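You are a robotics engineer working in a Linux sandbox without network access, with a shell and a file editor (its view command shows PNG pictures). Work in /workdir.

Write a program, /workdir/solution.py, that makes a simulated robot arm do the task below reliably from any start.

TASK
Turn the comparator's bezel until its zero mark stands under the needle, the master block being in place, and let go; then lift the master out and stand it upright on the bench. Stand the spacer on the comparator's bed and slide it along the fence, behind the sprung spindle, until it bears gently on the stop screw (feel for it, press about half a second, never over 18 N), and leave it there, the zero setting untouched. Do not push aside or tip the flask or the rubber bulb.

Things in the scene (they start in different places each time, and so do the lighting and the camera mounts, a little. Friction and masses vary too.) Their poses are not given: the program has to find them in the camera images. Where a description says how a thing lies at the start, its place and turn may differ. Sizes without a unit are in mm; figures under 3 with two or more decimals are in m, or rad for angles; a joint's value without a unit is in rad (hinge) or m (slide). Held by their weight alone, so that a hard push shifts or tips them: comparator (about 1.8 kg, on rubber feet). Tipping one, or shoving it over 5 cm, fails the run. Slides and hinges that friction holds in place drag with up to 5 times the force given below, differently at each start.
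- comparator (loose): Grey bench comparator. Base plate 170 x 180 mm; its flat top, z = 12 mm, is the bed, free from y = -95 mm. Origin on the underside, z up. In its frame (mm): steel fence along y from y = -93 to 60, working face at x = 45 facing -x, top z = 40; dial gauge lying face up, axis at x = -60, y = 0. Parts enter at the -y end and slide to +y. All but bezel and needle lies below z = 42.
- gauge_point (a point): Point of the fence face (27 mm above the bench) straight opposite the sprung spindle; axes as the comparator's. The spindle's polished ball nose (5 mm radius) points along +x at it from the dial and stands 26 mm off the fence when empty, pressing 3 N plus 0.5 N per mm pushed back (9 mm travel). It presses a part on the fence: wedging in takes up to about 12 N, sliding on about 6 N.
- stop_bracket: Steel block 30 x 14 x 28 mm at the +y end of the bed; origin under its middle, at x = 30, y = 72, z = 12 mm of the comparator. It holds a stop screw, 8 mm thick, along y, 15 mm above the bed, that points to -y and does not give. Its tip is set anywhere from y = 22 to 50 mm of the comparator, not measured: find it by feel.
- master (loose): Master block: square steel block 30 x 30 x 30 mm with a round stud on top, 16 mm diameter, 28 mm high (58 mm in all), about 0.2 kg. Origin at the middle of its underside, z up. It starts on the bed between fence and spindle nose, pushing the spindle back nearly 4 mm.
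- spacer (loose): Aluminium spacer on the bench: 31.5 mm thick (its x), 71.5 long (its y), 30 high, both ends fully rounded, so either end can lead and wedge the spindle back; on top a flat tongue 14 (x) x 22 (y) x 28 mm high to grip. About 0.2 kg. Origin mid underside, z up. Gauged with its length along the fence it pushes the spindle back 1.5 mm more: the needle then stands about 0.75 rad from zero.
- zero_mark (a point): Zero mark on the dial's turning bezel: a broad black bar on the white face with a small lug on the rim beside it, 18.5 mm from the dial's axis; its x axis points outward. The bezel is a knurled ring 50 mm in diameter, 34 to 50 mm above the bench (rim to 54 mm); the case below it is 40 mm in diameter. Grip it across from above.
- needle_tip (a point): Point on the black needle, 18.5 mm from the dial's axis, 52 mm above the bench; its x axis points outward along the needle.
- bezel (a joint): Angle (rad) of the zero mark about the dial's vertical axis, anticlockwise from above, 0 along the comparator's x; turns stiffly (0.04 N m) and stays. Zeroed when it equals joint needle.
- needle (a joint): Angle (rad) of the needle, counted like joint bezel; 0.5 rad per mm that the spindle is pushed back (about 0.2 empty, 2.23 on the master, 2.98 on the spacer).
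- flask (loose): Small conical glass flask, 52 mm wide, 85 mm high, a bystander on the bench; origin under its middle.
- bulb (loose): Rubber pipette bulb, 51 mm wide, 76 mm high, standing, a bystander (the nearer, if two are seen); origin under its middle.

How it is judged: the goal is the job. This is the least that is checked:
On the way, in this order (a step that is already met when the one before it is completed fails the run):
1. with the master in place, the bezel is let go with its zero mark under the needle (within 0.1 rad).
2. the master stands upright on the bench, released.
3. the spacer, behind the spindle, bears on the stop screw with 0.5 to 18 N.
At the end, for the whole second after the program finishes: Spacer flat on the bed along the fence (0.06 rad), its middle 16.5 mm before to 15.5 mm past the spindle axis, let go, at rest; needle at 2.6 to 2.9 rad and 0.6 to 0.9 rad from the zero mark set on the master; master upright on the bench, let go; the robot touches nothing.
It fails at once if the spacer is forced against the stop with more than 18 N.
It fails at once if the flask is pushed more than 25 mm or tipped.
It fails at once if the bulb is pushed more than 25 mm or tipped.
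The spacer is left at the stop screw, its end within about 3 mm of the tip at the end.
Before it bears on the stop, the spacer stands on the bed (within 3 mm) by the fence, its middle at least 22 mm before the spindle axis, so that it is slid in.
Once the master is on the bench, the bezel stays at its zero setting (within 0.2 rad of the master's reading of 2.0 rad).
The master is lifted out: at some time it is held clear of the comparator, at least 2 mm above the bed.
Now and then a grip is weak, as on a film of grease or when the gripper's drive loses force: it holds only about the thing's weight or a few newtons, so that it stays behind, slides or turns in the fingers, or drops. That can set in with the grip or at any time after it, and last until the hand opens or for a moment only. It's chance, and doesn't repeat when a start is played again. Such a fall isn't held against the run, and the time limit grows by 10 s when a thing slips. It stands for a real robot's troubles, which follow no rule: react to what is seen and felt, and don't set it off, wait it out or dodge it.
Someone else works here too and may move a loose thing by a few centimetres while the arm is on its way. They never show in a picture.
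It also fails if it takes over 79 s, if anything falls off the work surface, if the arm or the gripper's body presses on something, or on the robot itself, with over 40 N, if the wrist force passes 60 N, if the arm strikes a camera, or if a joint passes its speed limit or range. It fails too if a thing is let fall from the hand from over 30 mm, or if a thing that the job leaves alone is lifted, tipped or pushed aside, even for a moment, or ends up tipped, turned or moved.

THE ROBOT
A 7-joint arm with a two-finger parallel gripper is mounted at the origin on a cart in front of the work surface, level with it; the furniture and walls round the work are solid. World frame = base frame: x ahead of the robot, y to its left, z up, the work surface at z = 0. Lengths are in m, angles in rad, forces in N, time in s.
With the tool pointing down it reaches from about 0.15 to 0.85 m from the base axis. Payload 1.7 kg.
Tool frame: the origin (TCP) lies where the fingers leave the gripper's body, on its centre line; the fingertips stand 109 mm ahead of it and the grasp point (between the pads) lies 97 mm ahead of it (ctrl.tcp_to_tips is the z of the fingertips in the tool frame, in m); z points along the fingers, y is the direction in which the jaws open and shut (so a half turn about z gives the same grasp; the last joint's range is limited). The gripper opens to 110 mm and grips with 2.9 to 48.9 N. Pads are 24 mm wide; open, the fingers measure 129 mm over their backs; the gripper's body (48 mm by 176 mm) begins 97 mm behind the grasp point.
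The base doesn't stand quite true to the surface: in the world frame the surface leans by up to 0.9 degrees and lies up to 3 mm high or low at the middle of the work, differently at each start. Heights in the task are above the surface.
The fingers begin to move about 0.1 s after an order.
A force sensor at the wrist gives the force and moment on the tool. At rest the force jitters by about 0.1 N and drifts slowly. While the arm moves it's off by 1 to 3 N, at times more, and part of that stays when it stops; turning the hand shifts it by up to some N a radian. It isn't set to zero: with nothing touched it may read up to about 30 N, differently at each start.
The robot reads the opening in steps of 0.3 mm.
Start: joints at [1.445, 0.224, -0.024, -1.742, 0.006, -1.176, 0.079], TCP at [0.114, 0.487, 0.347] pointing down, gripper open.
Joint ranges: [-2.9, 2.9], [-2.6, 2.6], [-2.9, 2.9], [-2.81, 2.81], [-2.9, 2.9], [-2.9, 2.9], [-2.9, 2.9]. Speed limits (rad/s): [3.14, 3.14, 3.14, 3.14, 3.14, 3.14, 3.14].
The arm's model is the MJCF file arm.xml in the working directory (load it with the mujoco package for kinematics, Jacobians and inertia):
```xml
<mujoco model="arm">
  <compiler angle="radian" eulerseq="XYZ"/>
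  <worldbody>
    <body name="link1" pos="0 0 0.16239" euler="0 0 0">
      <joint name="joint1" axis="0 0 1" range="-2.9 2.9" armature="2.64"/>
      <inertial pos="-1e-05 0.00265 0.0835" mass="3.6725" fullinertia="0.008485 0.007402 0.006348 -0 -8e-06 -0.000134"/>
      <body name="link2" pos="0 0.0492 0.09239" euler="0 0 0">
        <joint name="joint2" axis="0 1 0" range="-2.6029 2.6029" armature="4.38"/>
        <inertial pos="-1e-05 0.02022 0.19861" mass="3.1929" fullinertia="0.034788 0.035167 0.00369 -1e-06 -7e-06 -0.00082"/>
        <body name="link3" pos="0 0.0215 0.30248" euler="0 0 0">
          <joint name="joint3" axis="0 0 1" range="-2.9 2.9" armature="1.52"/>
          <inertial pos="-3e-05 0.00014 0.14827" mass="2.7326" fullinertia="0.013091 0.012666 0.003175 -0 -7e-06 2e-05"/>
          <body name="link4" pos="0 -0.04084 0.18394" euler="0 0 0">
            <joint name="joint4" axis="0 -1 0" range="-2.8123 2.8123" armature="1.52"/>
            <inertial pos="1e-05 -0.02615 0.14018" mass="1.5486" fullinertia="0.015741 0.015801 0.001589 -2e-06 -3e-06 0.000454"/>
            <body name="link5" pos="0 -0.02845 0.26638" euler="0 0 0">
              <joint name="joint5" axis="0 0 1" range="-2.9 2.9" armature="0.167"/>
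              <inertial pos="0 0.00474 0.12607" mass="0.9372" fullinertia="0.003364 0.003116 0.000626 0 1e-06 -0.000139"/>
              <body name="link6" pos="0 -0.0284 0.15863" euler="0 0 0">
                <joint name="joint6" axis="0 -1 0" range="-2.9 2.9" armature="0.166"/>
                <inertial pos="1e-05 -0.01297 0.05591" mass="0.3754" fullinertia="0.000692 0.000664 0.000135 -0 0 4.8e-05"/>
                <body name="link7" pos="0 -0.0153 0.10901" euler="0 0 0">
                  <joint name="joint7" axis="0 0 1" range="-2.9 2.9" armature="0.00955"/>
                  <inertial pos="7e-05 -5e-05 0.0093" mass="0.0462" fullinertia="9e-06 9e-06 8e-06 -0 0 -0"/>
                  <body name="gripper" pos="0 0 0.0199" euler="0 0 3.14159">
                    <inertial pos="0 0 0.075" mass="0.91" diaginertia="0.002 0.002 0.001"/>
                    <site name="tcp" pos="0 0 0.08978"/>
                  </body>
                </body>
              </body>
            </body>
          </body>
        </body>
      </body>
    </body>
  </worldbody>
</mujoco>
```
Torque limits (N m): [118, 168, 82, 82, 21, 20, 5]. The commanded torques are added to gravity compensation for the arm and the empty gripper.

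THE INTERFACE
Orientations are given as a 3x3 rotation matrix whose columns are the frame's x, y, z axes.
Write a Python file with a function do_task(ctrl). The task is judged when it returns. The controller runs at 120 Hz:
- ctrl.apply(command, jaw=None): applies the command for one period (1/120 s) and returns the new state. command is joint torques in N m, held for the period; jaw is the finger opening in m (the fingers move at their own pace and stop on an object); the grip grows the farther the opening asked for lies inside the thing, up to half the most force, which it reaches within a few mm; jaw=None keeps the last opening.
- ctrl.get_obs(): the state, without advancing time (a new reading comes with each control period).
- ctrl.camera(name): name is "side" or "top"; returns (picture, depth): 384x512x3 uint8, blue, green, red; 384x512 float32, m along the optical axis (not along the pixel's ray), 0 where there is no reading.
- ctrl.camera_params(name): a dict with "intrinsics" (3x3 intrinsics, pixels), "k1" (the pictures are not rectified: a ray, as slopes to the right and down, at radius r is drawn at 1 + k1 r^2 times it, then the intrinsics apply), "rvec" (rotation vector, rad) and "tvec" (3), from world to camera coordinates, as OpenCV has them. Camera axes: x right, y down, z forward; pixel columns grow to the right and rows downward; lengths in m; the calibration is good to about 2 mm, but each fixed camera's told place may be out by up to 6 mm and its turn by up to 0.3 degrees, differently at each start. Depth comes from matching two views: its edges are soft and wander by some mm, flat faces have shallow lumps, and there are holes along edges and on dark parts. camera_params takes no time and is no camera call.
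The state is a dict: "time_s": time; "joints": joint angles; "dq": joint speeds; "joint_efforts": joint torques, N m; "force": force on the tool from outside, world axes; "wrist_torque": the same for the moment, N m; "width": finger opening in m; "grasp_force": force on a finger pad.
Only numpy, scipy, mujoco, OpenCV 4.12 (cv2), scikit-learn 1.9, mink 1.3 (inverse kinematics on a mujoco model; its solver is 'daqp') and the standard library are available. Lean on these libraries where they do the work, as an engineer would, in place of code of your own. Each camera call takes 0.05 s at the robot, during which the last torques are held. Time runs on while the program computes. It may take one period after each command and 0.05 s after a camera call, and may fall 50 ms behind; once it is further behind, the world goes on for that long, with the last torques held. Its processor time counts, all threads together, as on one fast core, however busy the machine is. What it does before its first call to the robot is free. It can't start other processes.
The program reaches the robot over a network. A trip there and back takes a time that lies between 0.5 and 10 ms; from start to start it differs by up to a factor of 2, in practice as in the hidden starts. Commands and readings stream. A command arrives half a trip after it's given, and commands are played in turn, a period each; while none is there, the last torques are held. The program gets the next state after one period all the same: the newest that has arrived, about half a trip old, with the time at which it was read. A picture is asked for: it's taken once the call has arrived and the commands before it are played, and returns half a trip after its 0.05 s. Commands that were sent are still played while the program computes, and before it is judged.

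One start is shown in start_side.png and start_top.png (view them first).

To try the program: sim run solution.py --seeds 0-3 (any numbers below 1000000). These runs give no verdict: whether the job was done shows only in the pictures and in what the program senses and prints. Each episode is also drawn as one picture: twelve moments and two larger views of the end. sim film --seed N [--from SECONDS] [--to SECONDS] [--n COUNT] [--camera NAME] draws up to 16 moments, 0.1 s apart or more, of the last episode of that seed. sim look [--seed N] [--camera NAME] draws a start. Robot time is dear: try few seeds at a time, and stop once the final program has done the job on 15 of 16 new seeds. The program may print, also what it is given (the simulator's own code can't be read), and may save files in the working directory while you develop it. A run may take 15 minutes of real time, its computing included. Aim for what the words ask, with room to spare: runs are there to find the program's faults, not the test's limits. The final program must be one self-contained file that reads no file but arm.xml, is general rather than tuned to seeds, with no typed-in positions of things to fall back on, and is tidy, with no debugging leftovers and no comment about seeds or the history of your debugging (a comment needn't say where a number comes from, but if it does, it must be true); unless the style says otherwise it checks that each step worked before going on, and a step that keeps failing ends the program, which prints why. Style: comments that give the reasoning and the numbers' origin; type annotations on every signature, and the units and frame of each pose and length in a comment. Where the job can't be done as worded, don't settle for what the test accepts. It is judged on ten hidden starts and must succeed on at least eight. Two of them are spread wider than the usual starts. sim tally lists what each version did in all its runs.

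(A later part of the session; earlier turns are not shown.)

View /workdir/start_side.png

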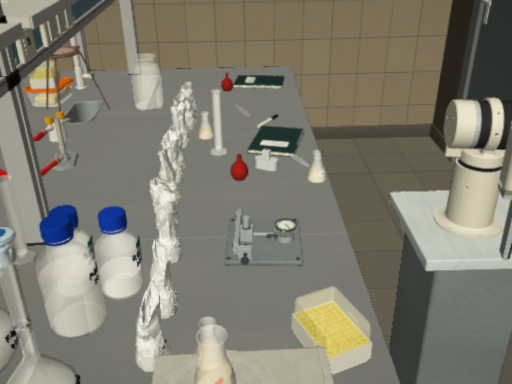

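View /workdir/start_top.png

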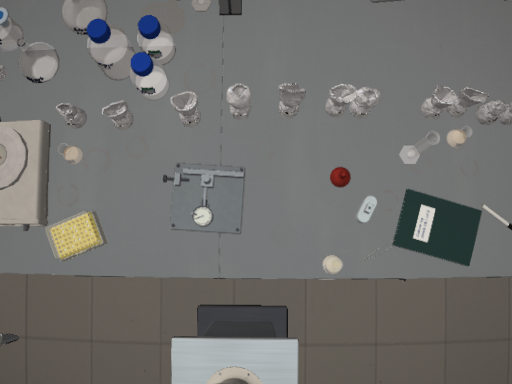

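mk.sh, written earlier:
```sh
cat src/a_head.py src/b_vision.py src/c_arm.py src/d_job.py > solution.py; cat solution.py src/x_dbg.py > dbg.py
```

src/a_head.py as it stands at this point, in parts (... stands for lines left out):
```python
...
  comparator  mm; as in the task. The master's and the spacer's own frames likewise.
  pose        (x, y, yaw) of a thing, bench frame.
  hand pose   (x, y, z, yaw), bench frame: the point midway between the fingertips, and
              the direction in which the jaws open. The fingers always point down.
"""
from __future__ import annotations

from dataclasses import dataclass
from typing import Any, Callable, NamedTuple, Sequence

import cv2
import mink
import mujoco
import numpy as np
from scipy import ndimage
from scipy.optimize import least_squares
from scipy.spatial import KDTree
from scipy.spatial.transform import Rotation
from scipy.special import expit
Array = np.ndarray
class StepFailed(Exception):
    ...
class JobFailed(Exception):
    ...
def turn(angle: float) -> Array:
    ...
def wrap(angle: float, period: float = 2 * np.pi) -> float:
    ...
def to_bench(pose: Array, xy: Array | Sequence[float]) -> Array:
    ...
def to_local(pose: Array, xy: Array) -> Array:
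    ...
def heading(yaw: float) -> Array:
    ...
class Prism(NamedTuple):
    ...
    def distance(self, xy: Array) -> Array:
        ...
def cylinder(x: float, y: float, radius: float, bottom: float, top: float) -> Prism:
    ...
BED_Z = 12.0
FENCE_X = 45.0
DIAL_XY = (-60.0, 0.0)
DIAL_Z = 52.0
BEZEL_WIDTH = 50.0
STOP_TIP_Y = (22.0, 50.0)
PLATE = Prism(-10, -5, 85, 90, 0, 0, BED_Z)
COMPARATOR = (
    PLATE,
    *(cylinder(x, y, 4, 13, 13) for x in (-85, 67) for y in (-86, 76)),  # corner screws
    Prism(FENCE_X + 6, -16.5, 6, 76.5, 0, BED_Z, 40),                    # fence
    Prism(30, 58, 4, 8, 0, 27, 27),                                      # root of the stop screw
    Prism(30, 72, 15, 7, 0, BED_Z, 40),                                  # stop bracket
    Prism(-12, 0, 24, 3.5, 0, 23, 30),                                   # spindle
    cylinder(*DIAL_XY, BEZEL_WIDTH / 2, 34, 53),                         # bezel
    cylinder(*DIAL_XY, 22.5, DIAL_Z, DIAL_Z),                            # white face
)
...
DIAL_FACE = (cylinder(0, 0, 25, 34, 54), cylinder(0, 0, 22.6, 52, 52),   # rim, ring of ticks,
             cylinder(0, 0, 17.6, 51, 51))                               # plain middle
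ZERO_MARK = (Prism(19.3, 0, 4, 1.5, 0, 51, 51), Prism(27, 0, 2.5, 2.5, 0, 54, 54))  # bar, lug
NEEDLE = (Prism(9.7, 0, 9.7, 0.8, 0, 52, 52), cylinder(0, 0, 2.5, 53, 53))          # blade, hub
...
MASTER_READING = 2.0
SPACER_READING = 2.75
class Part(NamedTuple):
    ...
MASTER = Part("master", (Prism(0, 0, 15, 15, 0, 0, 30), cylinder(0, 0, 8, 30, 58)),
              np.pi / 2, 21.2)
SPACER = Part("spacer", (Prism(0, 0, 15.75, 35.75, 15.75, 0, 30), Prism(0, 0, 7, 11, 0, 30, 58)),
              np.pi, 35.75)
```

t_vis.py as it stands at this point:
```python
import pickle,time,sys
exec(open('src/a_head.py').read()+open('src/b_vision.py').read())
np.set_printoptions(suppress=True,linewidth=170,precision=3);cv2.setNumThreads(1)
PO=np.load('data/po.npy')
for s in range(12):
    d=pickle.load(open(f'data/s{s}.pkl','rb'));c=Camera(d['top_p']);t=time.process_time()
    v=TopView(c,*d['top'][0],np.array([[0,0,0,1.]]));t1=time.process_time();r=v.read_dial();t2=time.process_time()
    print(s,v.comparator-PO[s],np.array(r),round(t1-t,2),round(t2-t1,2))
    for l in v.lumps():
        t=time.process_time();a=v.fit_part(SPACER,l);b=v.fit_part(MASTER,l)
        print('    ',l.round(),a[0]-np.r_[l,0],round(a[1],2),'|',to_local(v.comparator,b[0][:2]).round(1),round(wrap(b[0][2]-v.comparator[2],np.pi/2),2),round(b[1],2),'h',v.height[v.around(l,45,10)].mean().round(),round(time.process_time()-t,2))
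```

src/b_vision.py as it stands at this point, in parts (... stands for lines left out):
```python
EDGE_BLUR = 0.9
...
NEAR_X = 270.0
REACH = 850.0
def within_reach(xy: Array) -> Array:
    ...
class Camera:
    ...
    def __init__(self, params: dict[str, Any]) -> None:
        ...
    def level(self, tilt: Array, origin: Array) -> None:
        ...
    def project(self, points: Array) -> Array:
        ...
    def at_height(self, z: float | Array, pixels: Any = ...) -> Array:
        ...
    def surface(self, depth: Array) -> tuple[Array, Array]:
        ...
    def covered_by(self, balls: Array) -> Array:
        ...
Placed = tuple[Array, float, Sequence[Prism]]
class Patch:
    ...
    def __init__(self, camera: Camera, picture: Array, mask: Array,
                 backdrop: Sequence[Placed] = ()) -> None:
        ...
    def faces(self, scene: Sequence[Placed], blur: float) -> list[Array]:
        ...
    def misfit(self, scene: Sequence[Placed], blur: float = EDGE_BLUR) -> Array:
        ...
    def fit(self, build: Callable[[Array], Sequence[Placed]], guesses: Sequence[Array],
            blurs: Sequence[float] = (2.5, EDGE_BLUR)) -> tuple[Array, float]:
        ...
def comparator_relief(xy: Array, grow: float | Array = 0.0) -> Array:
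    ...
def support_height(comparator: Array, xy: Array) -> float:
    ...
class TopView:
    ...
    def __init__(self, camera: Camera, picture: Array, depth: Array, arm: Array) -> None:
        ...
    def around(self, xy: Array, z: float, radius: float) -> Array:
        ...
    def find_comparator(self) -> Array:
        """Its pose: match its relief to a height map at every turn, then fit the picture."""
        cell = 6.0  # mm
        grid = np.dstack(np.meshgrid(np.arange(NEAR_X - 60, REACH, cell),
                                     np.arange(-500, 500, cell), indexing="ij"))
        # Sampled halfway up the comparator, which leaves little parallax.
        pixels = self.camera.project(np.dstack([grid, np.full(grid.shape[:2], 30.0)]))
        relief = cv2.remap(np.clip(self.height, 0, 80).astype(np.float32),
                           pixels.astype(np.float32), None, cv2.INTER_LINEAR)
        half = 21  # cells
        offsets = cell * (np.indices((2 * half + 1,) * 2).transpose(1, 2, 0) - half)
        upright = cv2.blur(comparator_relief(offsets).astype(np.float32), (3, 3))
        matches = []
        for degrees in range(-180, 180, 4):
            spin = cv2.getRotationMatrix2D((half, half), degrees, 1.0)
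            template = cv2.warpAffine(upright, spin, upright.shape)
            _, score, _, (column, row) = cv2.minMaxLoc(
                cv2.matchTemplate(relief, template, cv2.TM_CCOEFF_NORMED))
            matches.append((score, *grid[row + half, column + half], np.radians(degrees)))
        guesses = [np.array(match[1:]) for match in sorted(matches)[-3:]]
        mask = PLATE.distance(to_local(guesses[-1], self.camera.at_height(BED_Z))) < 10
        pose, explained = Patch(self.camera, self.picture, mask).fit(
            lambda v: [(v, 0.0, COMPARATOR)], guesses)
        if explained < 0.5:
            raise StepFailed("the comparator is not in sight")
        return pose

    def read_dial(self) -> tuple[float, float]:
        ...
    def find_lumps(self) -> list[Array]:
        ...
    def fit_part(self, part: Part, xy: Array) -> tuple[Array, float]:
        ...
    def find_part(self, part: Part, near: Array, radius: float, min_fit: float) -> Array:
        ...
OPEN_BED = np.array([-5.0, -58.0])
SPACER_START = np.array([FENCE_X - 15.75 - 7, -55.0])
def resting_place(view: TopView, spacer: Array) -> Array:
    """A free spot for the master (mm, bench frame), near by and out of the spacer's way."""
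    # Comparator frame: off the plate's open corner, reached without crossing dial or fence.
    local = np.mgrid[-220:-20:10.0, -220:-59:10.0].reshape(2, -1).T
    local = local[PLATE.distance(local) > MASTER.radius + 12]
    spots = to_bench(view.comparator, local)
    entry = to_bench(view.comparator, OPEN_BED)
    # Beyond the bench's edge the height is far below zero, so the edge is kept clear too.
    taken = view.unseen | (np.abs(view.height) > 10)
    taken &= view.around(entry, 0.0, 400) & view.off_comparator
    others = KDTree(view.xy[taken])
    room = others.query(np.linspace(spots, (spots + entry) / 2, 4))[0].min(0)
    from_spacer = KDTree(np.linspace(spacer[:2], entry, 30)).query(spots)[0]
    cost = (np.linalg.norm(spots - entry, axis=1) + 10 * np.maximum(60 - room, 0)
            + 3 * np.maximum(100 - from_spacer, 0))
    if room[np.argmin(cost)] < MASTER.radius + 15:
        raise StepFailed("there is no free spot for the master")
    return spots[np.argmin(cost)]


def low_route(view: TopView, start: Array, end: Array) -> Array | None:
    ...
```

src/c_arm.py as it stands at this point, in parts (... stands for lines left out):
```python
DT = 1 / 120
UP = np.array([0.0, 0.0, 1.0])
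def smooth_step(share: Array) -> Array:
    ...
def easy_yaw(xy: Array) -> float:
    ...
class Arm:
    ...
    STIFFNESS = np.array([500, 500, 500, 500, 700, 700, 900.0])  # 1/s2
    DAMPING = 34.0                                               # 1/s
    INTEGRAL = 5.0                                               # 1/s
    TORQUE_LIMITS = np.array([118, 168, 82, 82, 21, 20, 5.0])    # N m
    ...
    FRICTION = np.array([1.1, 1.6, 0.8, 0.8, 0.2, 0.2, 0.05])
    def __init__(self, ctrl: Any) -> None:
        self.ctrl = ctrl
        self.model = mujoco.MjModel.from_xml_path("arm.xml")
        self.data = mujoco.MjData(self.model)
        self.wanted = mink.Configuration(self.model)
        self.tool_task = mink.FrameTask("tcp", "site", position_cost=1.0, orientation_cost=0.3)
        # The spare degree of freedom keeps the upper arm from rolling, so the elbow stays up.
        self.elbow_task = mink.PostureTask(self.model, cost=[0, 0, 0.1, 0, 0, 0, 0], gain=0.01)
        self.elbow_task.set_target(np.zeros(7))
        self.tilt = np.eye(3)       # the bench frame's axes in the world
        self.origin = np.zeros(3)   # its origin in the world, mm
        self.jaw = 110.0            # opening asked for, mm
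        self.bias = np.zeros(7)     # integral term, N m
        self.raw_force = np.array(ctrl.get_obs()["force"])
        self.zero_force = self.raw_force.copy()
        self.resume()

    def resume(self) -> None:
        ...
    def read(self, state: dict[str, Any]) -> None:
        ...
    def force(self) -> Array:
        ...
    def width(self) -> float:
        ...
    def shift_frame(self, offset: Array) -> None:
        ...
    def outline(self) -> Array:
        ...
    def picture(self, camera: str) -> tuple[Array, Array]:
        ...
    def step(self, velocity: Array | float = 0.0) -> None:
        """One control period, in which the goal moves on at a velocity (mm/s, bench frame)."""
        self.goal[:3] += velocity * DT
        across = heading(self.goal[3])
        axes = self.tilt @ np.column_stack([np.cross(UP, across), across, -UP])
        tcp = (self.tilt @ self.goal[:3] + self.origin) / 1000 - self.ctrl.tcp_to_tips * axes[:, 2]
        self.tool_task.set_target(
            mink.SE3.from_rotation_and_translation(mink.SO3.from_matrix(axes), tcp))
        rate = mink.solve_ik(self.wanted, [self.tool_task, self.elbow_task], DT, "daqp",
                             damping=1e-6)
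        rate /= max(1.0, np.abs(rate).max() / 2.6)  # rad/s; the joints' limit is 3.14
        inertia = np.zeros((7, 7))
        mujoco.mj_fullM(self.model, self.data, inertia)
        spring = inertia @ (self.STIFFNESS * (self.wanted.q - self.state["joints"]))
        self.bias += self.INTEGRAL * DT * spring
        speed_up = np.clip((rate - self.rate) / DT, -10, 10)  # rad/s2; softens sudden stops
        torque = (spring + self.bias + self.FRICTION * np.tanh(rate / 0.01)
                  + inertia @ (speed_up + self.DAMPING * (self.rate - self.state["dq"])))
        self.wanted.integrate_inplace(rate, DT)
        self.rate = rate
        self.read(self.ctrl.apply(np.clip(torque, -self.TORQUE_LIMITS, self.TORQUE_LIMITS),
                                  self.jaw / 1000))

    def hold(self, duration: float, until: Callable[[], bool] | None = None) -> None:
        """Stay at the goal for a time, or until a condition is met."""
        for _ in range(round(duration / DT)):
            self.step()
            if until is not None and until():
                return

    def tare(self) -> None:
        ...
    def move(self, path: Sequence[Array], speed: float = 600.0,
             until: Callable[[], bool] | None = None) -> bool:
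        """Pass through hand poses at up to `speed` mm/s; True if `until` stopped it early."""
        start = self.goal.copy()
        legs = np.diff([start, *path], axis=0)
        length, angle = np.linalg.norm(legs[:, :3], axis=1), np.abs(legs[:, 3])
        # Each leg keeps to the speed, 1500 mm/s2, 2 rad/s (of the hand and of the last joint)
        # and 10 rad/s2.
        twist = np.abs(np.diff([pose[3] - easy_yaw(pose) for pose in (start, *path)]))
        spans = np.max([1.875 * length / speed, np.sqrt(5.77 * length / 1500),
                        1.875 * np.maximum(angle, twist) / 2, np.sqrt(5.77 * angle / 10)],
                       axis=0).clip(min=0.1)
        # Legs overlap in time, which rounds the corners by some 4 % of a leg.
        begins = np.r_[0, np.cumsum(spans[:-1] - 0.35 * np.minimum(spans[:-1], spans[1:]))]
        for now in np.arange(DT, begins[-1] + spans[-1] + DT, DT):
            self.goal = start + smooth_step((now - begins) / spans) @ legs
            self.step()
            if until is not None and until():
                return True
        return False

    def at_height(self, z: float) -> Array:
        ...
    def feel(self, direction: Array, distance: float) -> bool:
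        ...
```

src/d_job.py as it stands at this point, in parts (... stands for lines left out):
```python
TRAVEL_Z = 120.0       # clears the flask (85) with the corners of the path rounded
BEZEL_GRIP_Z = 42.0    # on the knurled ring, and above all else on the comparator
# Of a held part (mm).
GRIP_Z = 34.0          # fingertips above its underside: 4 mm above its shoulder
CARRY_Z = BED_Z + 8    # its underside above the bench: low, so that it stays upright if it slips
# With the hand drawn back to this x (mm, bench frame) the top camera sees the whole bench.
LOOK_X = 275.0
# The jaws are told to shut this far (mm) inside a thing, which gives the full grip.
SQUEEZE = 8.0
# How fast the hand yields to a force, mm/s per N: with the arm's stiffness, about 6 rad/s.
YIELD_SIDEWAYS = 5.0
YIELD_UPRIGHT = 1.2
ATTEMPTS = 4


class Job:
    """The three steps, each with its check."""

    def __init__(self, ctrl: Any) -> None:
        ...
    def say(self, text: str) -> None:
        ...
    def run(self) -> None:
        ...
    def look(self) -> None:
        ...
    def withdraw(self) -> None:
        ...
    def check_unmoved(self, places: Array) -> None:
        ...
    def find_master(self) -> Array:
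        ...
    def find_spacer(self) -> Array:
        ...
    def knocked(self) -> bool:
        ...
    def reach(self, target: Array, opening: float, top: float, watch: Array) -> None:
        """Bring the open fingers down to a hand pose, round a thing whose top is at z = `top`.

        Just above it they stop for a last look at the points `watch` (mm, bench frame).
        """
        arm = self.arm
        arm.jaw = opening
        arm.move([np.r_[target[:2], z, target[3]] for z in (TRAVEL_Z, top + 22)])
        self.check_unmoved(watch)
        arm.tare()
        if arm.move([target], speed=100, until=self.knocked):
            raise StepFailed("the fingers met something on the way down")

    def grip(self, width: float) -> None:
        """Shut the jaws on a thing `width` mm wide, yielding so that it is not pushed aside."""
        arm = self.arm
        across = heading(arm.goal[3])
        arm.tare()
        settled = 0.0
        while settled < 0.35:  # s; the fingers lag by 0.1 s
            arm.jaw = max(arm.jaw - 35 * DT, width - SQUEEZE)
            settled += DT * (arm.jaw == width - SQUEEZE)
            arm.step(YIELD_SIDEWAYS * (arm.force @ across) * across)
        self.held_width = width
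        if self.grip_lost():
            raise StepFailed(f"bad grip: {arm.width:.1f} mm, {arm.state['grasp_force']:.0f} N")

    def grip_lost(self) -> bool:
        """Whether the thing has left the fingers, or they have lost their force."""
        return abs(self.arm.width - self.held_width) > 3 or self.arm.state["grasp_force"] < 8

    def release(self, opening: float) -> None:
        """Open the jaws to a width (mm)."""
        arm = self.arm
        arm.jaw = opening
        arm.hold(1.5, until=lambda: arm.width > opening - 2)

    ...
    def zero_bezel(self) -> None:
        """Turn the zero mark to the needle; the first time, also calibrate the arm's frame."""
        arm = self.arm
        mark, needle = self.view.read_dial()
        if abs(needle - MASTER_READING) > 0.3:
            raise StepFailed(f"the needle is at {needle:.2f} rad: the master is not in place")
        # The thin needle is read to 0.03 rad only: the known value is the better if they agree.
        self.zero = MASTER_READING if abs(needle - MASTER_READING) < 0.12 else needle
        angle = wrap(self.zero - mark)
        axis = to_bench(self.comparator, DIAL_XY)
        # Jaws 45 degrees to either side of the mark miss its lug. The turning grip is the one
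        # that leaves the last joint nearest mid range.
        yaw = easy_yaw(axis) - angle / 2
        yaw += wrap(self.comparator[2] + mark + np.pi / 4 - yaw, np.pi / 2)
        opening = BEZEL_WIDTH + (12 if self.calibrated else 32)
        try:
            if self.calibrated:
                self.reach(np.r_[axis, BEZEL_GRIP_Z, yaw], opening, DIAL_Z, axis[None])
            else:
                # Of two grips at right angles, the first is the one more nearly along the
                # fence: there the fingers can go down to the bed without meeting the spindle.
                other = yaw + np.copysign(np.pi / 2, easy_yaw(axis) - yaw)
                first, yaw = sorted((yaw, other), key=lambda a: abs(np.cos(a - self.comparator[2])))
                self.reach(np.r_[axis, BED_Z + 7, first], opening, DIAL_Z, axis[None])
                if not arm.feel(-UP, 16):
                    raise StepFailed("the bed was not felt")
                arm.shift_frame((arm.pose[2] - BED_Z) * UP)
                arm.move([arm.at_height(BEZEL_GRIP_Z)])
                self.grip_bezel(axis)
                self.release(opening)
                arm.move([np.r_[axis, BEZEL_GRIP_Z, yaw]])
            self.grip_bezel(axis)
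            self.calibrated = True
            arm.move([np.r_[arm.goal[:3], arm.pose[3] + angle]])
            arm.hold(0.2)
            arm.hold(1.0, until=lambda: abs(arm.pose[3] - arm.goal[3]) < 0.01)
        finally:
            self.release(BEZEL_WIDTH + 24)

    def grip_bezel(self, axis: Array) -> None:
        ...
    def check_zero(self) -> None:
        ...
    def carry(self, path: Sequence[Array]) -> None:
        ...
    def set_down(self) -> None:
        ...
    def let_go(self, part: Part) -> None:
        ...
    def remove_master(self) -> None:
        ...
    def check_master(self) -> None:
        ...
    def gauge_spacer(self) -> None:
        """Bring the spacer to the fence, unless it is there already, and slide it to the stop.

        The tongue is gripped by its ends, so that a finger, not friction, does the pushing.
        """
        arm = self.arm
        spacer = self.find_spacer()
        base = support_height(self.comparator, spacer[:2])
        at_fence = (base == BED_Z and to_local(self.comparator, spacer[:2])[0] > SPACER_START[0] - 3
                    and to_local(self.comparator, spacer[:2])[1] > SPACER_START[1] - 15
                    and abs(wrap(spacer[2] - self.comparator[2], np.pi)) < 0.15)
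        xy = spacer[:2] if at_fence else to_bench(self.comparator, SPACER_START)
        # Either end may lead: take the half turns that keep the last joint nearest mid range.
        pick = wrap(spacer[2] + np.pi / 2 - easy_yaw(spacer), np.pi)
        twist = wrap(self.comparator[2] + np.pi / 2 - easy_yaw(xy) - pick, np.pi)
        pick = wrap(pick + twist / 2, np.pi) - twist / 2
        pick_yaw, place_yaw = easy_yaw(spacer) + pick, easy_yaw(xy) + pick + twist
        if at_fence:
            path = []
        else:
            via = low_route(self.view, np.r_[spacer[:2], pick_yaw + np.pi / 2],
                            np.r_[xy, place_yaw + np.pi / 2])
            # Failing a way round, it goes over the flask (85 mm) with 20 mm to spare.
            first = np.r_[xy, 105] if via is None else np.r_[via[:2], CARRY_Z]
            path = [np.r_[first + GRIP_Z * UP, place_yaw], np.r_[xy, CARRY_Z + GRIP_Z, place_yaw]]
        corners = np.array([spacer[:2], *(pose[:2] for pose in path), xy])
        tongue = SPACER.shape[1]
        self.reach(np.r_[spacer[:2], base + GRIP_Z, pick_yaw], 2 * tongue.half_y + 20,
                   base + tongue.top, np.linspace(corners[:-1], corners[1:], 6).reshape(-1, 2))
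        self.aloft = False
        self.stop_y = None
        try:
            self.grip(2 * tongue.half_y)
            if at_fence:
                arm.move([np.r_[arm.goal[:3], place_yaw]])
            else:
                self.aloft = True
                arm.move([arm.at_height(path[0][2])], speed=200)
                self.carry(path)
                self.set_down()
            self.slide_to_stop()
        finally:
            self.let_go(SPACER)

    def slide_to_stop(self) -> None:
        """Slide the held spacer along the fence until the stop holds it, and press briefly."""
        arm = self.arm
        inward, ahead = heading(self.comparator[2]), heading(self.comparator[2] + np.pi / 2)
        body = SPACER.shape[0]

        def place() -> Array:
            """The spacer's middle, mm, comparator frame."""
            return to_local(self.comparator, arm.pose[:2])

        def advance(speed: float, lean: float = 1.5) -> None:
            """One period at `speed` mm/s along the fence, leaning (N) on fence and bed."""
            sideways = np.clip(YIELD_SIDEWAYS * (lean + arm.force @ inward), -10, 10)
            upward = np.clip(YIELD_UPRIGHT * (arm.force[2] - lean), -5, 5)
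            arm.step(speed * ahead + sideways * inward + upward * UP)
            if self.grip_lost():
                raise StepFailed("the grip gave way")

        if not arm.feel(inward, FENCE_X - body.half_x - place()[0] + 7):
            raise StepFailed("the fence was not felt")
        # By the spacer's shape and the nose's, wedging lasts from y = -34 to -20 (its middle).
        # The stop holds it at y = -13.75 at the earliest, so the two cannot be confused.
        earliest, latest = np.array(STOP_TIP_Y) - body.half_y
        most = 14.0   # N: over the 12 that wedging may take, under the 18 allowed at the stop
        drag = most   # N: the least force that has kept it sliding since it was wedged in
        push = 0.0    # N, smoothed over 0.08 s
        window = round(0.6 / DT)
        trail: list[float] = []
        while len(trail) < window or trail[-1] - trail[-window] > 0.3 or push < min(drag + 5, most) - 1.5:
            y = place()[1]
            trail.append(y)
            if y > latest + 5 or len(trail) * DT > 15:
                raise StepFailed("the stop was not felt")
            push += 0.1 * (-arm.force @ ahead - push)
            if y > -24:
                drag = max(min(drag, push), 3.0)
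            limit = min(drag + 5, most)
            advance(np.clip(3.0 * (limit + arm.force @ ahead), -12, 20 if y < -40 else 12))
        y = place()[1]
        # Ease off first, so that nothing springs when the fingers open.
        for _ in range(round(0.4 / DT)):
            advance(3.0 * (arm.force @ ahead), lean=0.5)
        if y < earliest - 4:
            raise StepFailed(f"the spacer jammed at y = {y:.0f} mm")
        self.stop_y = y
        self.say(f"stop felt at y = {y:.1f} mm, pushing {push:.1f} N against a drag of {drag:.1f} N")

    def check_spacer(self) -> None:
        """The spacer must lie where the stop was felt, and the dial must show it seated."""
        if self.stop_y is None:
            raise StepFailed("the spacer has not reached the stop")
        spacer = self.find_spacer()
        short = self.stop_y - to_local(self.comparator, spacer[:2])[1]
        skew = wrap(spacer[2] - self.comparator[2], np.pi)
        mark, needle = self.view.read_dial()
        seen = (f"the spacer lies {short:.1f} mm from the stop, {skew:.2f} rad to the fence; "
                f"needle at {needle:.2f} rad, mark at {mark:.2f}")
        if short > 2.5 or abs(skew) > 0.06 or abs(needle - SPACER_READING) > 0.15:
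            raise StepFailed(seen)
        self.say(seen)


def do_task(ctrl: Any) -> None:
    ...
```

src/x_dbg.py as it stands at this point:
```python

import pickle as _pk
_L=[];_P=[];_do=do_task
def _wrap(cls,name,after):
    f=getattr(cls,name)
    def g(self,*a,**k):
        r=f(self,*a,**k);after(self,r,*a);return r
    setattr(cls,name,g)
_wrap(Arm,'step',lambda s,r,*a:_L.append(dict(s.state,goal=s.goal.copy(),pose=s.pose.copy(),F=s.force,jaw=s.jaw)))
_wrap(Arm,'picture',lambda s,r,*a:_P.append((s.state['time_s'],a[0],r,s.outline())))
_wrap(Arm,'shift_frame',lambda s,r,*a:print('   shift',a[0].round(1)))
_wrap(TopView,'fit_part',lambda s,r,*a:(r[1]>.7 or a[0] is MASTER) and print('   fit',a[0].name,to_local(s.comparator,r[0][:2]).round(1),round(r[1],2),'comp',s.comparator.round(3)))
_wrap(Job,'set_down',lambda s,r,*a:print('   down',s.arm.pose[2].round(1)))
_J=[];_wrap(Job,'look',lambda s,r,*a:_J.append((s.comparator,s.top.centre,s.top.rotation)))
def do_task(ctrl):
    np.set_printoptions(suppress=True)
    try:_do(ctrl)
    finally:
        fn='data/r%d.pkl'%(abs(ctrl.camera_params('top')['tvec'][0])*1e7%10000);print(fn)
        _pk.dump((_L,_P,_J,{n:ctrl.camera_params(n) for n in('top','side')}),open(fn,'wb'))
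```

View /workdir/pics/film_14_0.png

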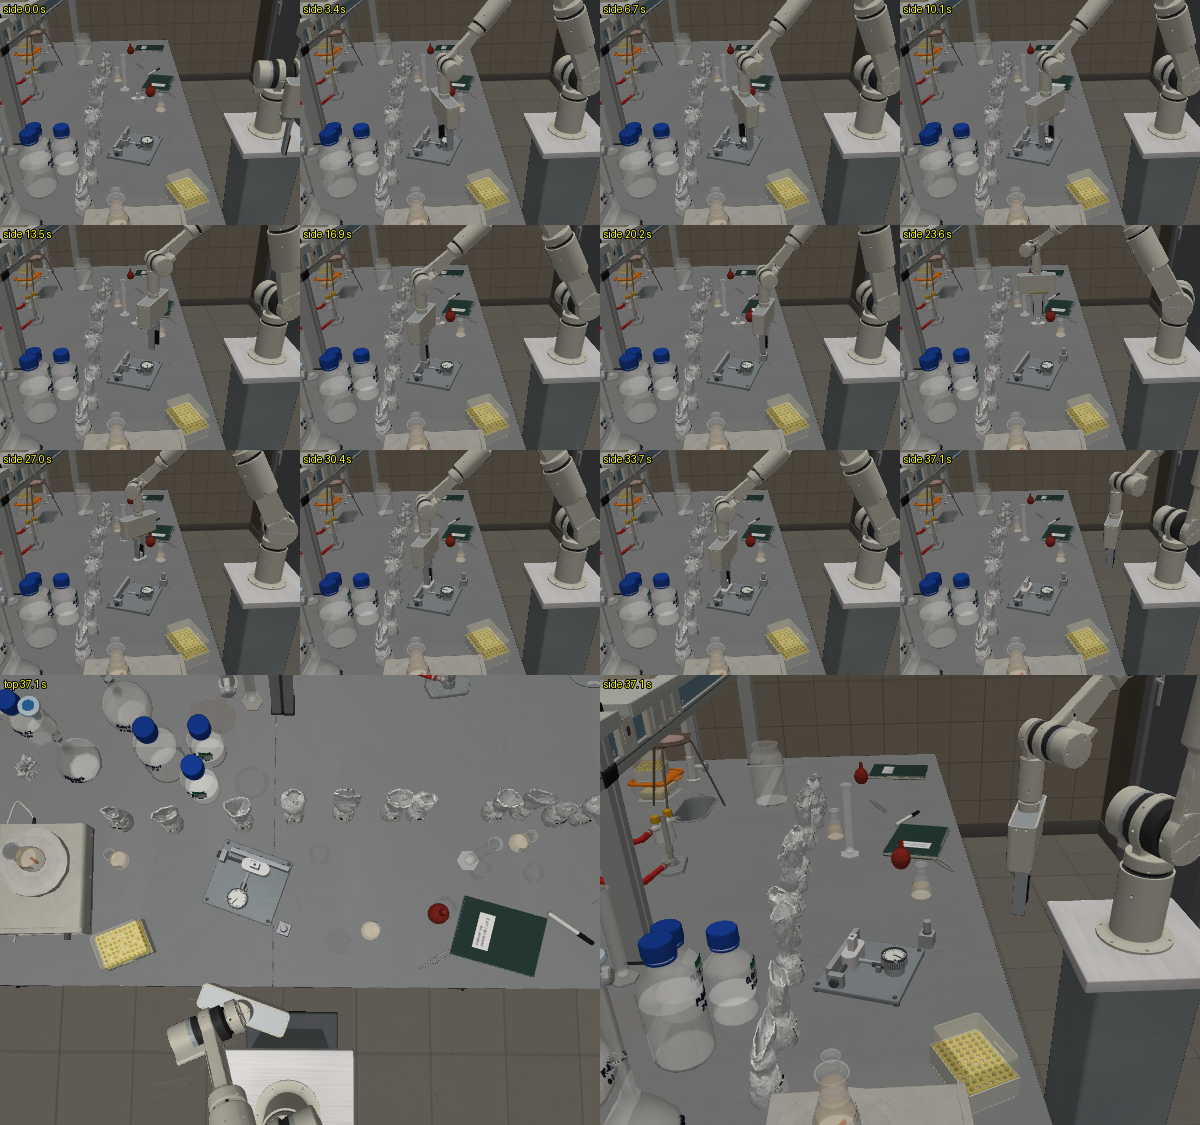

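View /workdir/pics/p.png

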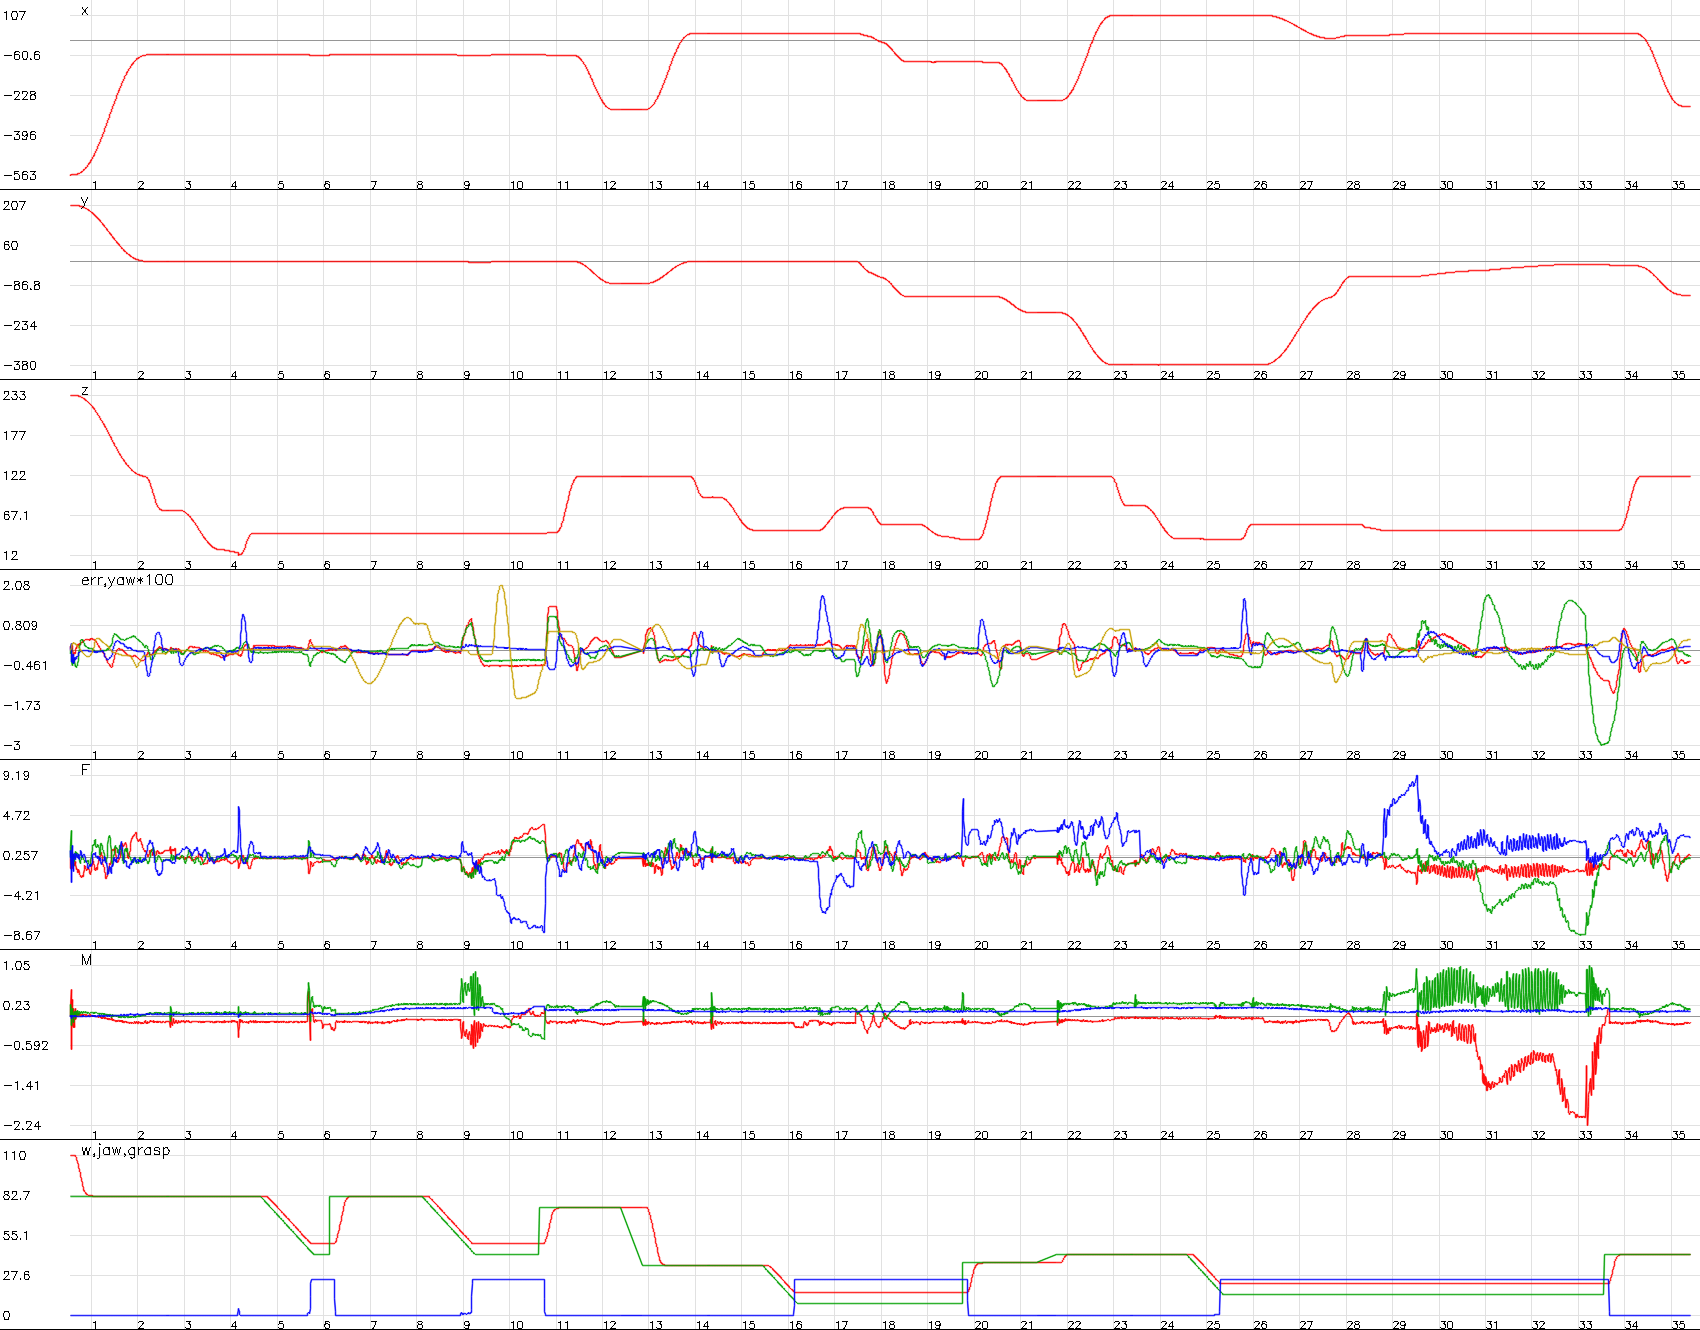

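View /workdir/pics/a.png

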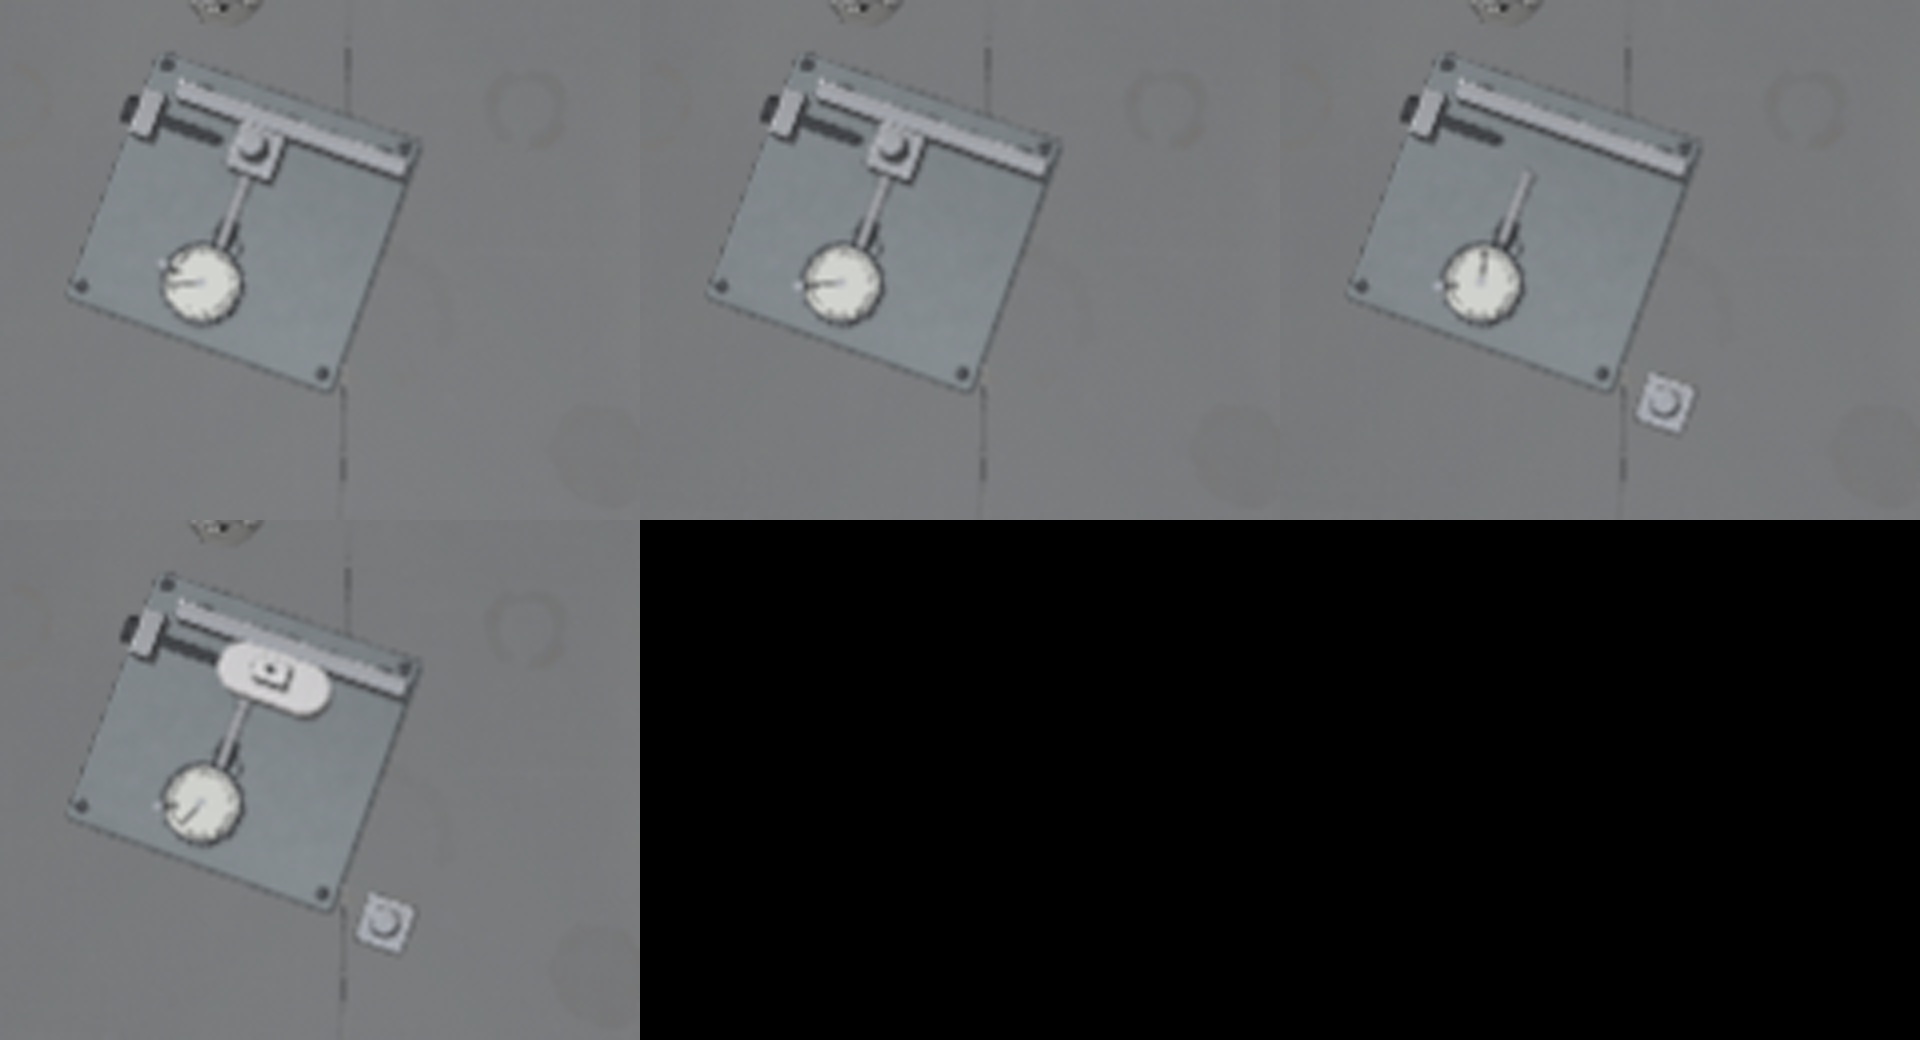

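```bash
cd /workdir; cat > ed.py <<'E'
def sub(fn,*pairs):
    s=open('src/'+fn).read()
    for a,b in zip(pairs[::2],pairs[1::2]):
        assert s.count(a)==1,(s.count(a),a);s=s.replace(a,b)
    open('src/'+fn,'w').write(s)
E
python - <<'E'
from ed import sub
sub('a_head.py','from dataclasses import dataclass\nfrom typing import Any, Callable, NamedTuple','from contextlib import contextmanager\nfrom typing import Any, Callable, Iterator, NamedTuple')
sub('b_vision.py','''self.camera.at_height(BED_Z))) < 10
''','''self.camera.at_height(BED_Z))) < 10
        # Parts that stand on it are not in the model, so their pixels are left out.
        loose = mask.copy()
        own = comparator_relief(to_local(guesses[-1], self.xy[mask]), grow=8.0)
        loose[mask] = self.height[mask] > own + 18
        mask &= ~ndimage.binary_dilation(loose, iterations=4)
''')
sub('c_arm.py','''        self.raw_force = np.array(ctrl''','''        self.give = np.zeros((3, 3))  # see `yielding`
        self.lean = np.zeros(3)
        self.raw_force = np.array(ctrl''',
'''        self.goal[:3] += velocity * DT
''','''        self.goal[:3] += DT * (velocity + np.clip(self.give @ (self.force + self.lean), -25, 25))
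''',
'''        torque = (spring + self.bias + self.FRICTION * np.tanh(rate / 0.01)
                  + inertia @ (speed_up + self.DAMPING * (self.rate - self.state["dq"])))
''','''        torque = spring + self.bias + inertia @ (self.DAMPING * (self.rate - self.state["dq"]))
        # While the goal follows the force, feedforward would close a fast loop that chatters.
        if not self.give.any():
            torque += inertia @ speed_up + self.FRICTION * np.tanh(rate / 0.01)
''',
'''    def hold(self''','''    @contextmanager
    def yielding(self, axes: Sequence[Array], lean: Array | float = 0.0) -> Iterator[None]:
        """Let the goal give way along unit vectors until the hand presses with `lean`.

        Both are in the bench frame.
        """
        # mm/s per N, upright and sideways: times the arm's stiffness, about 5 rad/s.
        self.give = sum((1.2 if axis[2] else 4.5) * np.outer(axis, axis) for axis in axes)
        self.lean = np.zeros(3) + lean
        try:
            yield
        finally:
            self.give = np.zeros((3, 3))

    def hold(self''',
'''        for now in np.arange(DT, begins[-1] + spans[-1] + DT, DT):
            self.goal = start + smooth_step((now - begins) / spans) @ legs
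''','''        times = np.arange(0, begins[-1] + spans[-1] + DT, DT)
        for stride in np.diff(smooth_step((times[:, None] - begins) / spans) @ legs, axis=0):
            self.goal += stride
''','.clip(min=0.1)','.clip(min=0.25)')
s=open('src/d_job.py').read()
i=s.index('    def slide_to_stop');j=s.index('    def check_spacer')
s=s[:i]+'''    def slide_to_stop(self) -> None:
        """Slide the held spacer along the fence until the stop holds it, and press briefly."""
        arm = self.arm
        inward, ahead = heading(self.comparator[2]), heading(self.comparator[2] + np.pi / 2)
        body = SPACER.shape[0]
        # By the spacer's shape and the nose's, wedging lasts from y = -34 to -20 mm (its middle,
        # comparator frame). The stop holds it at -13.75 at the earliest, so they are told apart.
        earliest, latest = np.array(STOP_TIP_Y) - body.half_y
        gap = FENCE_X - body.half_x - to_local(self.comparator, arm.pose[:2])[0]
        with arm.yielding([UP], -LEAN * UP):
            if not arm.feel(inward, gap + 9):
                raise StepFailed("the fence was not felt")
        with arm.yielding([UP, inward], LEAN * (inward - UP)):
            y, push = self.push_until_held(ahead, latest + 5)
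        # Ease off, so that nothing springs when the fingers open.
        with arm.yielding([UP, inward, ahead], LEAN * (ahead - UP)):
            arm.hold(0.5)
        if y < earliest - 4:
            raise StepFailed(f"the spacer jammed at y = {y:.0f} mm")
        self.stop_y = y
        self.say(f"stop felt at y = {y:.1f} mm, pushing with {push:.1f} N")

    def push_until_held(self, ahead: Array, farthest: float) -> tuple[float, float]:
        """Push along `ahead` (bench frame) until the spacer has stood still for half a second.

        Returns the y of its middle and the push; y and `farthest` are mm, comparator frame.
        """
        arm = self.arm
        most = 14.0    # N: over the 12 that wedging may take, under the 18 allowed at the stop
        limit = most   # N: the push at which the hand stops advancing
        push = 0.0     # N, smoothed over 0.08 s
        window = round(0.6 / DT)
        trail: list[float] = []
        while len(trail) * DT < 15:
            y = to_local(self.comparator, arm.pose[:2])[1]
            trail.append(y)
            push += 0.1 * (-arm.force @ ahead - push)
            if len(trail) > window:
                progress = y - trail[-window]
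                if progress < 0.3 and push > limit - 1.5:
                    return y, push
                # Wedged in and sliding, the push is all friction. The stop gets 5 N on top.
                if y > -24 and progress > 2:
                    limit = min(limit, max(push, 2.0) + 5)
            if self.grip_lost():
                raise StepFailed("the grip gave way")
            if y > farthest:
                break
            # mm/s: slows down over the last 4 N, and backs off above the limit.
            arm.step(np.clip(3 * (limit + arm.force @ ahead), -12, 12) * ahead)
        raise StepFailed("the stop was not felt")

'''+s[j:]
open('src/d_job.py','w').write(s)
sub('d_job.py','''# How fast the hand yields to a force, mm/s per N: with the arm's stiffness, about 6 rad/s.
YIELD_SIDEWAYS = 5.0
YIELD_UPRIGHT = 1.2
''','''# N with which the sliding spacer is kept on bed and fence: just above the sensor's error.
LEAN = 1.5
''','''        across = heading(arm.goal[3])
        arm.tare()
        settled = 0.0
        while settled < 0.35:  # s; the fingers lag by 0.1 s
            arm.jaw = max(arm.jaw - 35 * DT, width - SQUEEZE)
            settled += DT * (arm.jaw == width - SQUEEZE)
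            arm.step(YIELD_SIDEWAYS * (arm.force @ across) * across)
''','''        arm.tare()
        with arm.yielding([heading(arm.goal[3]), UP]):
            while arm.jaw > width - SQUEEZE:
                arm.jaw -= 35 * DT  # mm/s; yielding as fast as one finger moves takes 4 N
                arm.step()
            arm.hold(0.4)
''','''            arm.move([np.r_[arm.goal[:3], arm.pose[3] + angle]])
            arm.hold(0.2)
            arm.hold(1.0, until=lambda: abs(arm.pose[3] - arm.goal[3]) < 0.01)
''','''            self.turn_hand(arm.pose[3] + angle)
''','''                arm.move([np.r_[arm.goal[:3], place_yaw]])
''','''                self.turn_hand(place_yaw)
''','''    def release(self''','''    def turn_hand(self, yaw: float) -> None:
        """Turn the shut hand to a yaw (bench frame), letting it float on what it holds."""
        arm = self.arm
        # Slowly, so that the last joint does not overshoot against the drag.
        steps = round((0.4 + 1.5 * abs(yaw - arm.goal[3])) / DT)
        with arm.yielding(np.eye(3)):
            for arm.goal[3] in arm.goal[3] + (yaw - arm.goal[3]) * smooth_step(np.linspace(0, 1, steps)):
                arm.step()
            arm.hold(1.0, until=lambda: abs(arm.pose[3] - yaw) < 0.01)

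    def release(self''')
sub('d_job.py','''            for arm.goal[3] in arm.goal[3] + (yaw - arm.goal[3]) * smooth_step(np.linspace(0, 1, steps)):
''','''            for stride in (yaw - arm.goal[3]) * np.diff(smooth_step(np.linspace(0, 1, steps))):
                arm.goal[3] += stride
''')
sub('b_vision.py','MASTER.radius + 12]','MASTER.radius + 22]')
sub('x_dbg.py','_J=[];',"_wrap(Job,'check_master',lambda s,r,*a:print('   dial',np.round(s.view.read_dial(),3)))\n_wrap(Patch,'fit',lambda s,r,*a:len(s.foot)>3000 and print('   compfit',round(r[1],2),r[0].round(3)))\n_J=[];",",'comp',s.comparator.round(3)","")
E
sh mk.sh; sim run dbg.py --seeds 4-6
```

```text
seed 4: ran (38.82 s, 1.15 s of it while the program computed)
  peaks (forces smoothed over 0.04 s; joint_speed as a share of its limit): {'wrist_N': 8.84, 'joint_speed': 0.64}
  printed:
       compfit 0.86 [536.786 147.93   -0.295]
       shift [0.  0.  3.1]
       shift [ 2.  -4.2  0. ]
       shift [ 1.5  0.7 -0. ]
       compfit 0.88 [536.869 148.012  -0.296]
     12.4 s  bezel zeroed: mark at 1.99 rad, needle at 1.99
       fit master [30.  -4.9] 0.81
       fit spacer [ -14.6 -395.7] 0.93
       down 33.8
       compfit 0.87 [536.915 147.996  -0.296]
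       fit master [-110.3 -139.1] 0.8
     21.3 s  the master stands on the bench
       dial [1.991 0.267]
       fit spacer [ -14.6 -395.7] 0.93
       down 46.0
     35.2 s  stop felt at y = 0.5 mm, pushing with 8.3 N
       compfit 0.87 [536.906 148.014  -0.296]
       fit spacer [29.3  0. ] 0.89
     37.2 s  the spacer lies 0.5 mm from the stop, 0.01 rad to the fence; needle at 2.72 rad, mark at 1.99
    done
    data/r7489.pkl
seed 5: ran (39.09 s, 1.12 s of it while the program computed)
  peaks (forces smoothed over 0.04 s; joint_speed as a share of its limit): {'wrist_N': 9.01, 'joint_speed': 0.64}
  printed:
       compfit 0.91 [570.972   5.64   -0.155]
       shift [-0.  -0.  -0.1]
       shift [ 0.1 -0.3  0. ]
       shift [ 0.2  0.1 -0. ]
       compfit 0.91 [571.011   5.414  -0.154]
     13.4 s  bezel zeroed: mark at 2.00 rad, needle at 1.98
       fit master [30.  -4.8] 0.82
       fit spacer [ 124.8 -298.2] 0.95
       down 34.3
       compfit 0.91 [571.025   5.415  -0.154]
       fit master [-140.   -59.5] 0.83
     22.4 s  the master stands on the bench
       dial [2.006 0.255]
       fit spacer [ 124.8 -298.2] 0.95
       down 46.5
     35.5 s  stop felt at y = -5.7 mm, pushing with 8.2 N
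       compfit 0.87 [570.971   5.419  -0.153]
       fit spacer [29.6 -6.6] 0.92
     37.5 s  the spacer lies 1.0 mm from the stop, -0.00 rad to the fence; needle at 2.71 rad, mark at 2.01
    done
    data/r57.pkl
seed 6: ran (47.18 s, 1.43 s of it while the program computed)
  peaks (forces smoothed over 0.04 s; joint_speed as a share of its limit): {'wrist_N': 8.37, 'joint_speed': 0.65}
  printed:
       compfit 0.93 [588.431 -22.586  -0.084]
       shift [0.  0.  2.7]
       shift [-0.   0.5 -0. ]
       shift [ 0.4  0.  -0. ]
       compfit 0.93 [588.414 -23.004  -0.082]
     14.0 s  bezel zeroed: mark at 2.01 rad, needle at 1.97
       fit master [30.1 -2.8] 0.81
       fit spacer [ -38.7 -193.7] 0.95
     19.2 s  taking the master out: the grip gave way
       compfit 0.93 [588.409 -22.996  -0.082]
       fit master [30.1 -2.6] 0.82
     21.0 s  taking the master out: the master is not on the bench
       fit master [30.1 -2.6] 0.82
       fit spacer [ -38.7 -193.7] 0.95
       down 34.6
       compfit 0.93 [588.493 -22.946  -0.083]
       fit master [-140.   -60.7] 0.87
     29.9 s  the master stands on the bench
       dial [1.997 0.25 ]
       fit spacer [ -38.7 -193.8] 0.95
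       down 46.0
     43.5 s  stop felt at y = 10.8 mm, pushing with 8.1 N
       compfit 0.89 [588.308 -22.966  -0.081]
       fit spacer [29.7 10.3] 0.92
     45.6 s  the spacer lies 0.5 mm from the stop, 0.01 rad to the fence; needle at 2.68 rad, mark at 1.99
    done
    data/r2796.pkl
seed 4 drawn, picture: /workdir/pics/film_17_4.png
seed 5 drawn, picture: /workdir/pics/film_17_5.png
seed 6 drawn, picture: /workdir/pics/film_17_6.png
3 run
```

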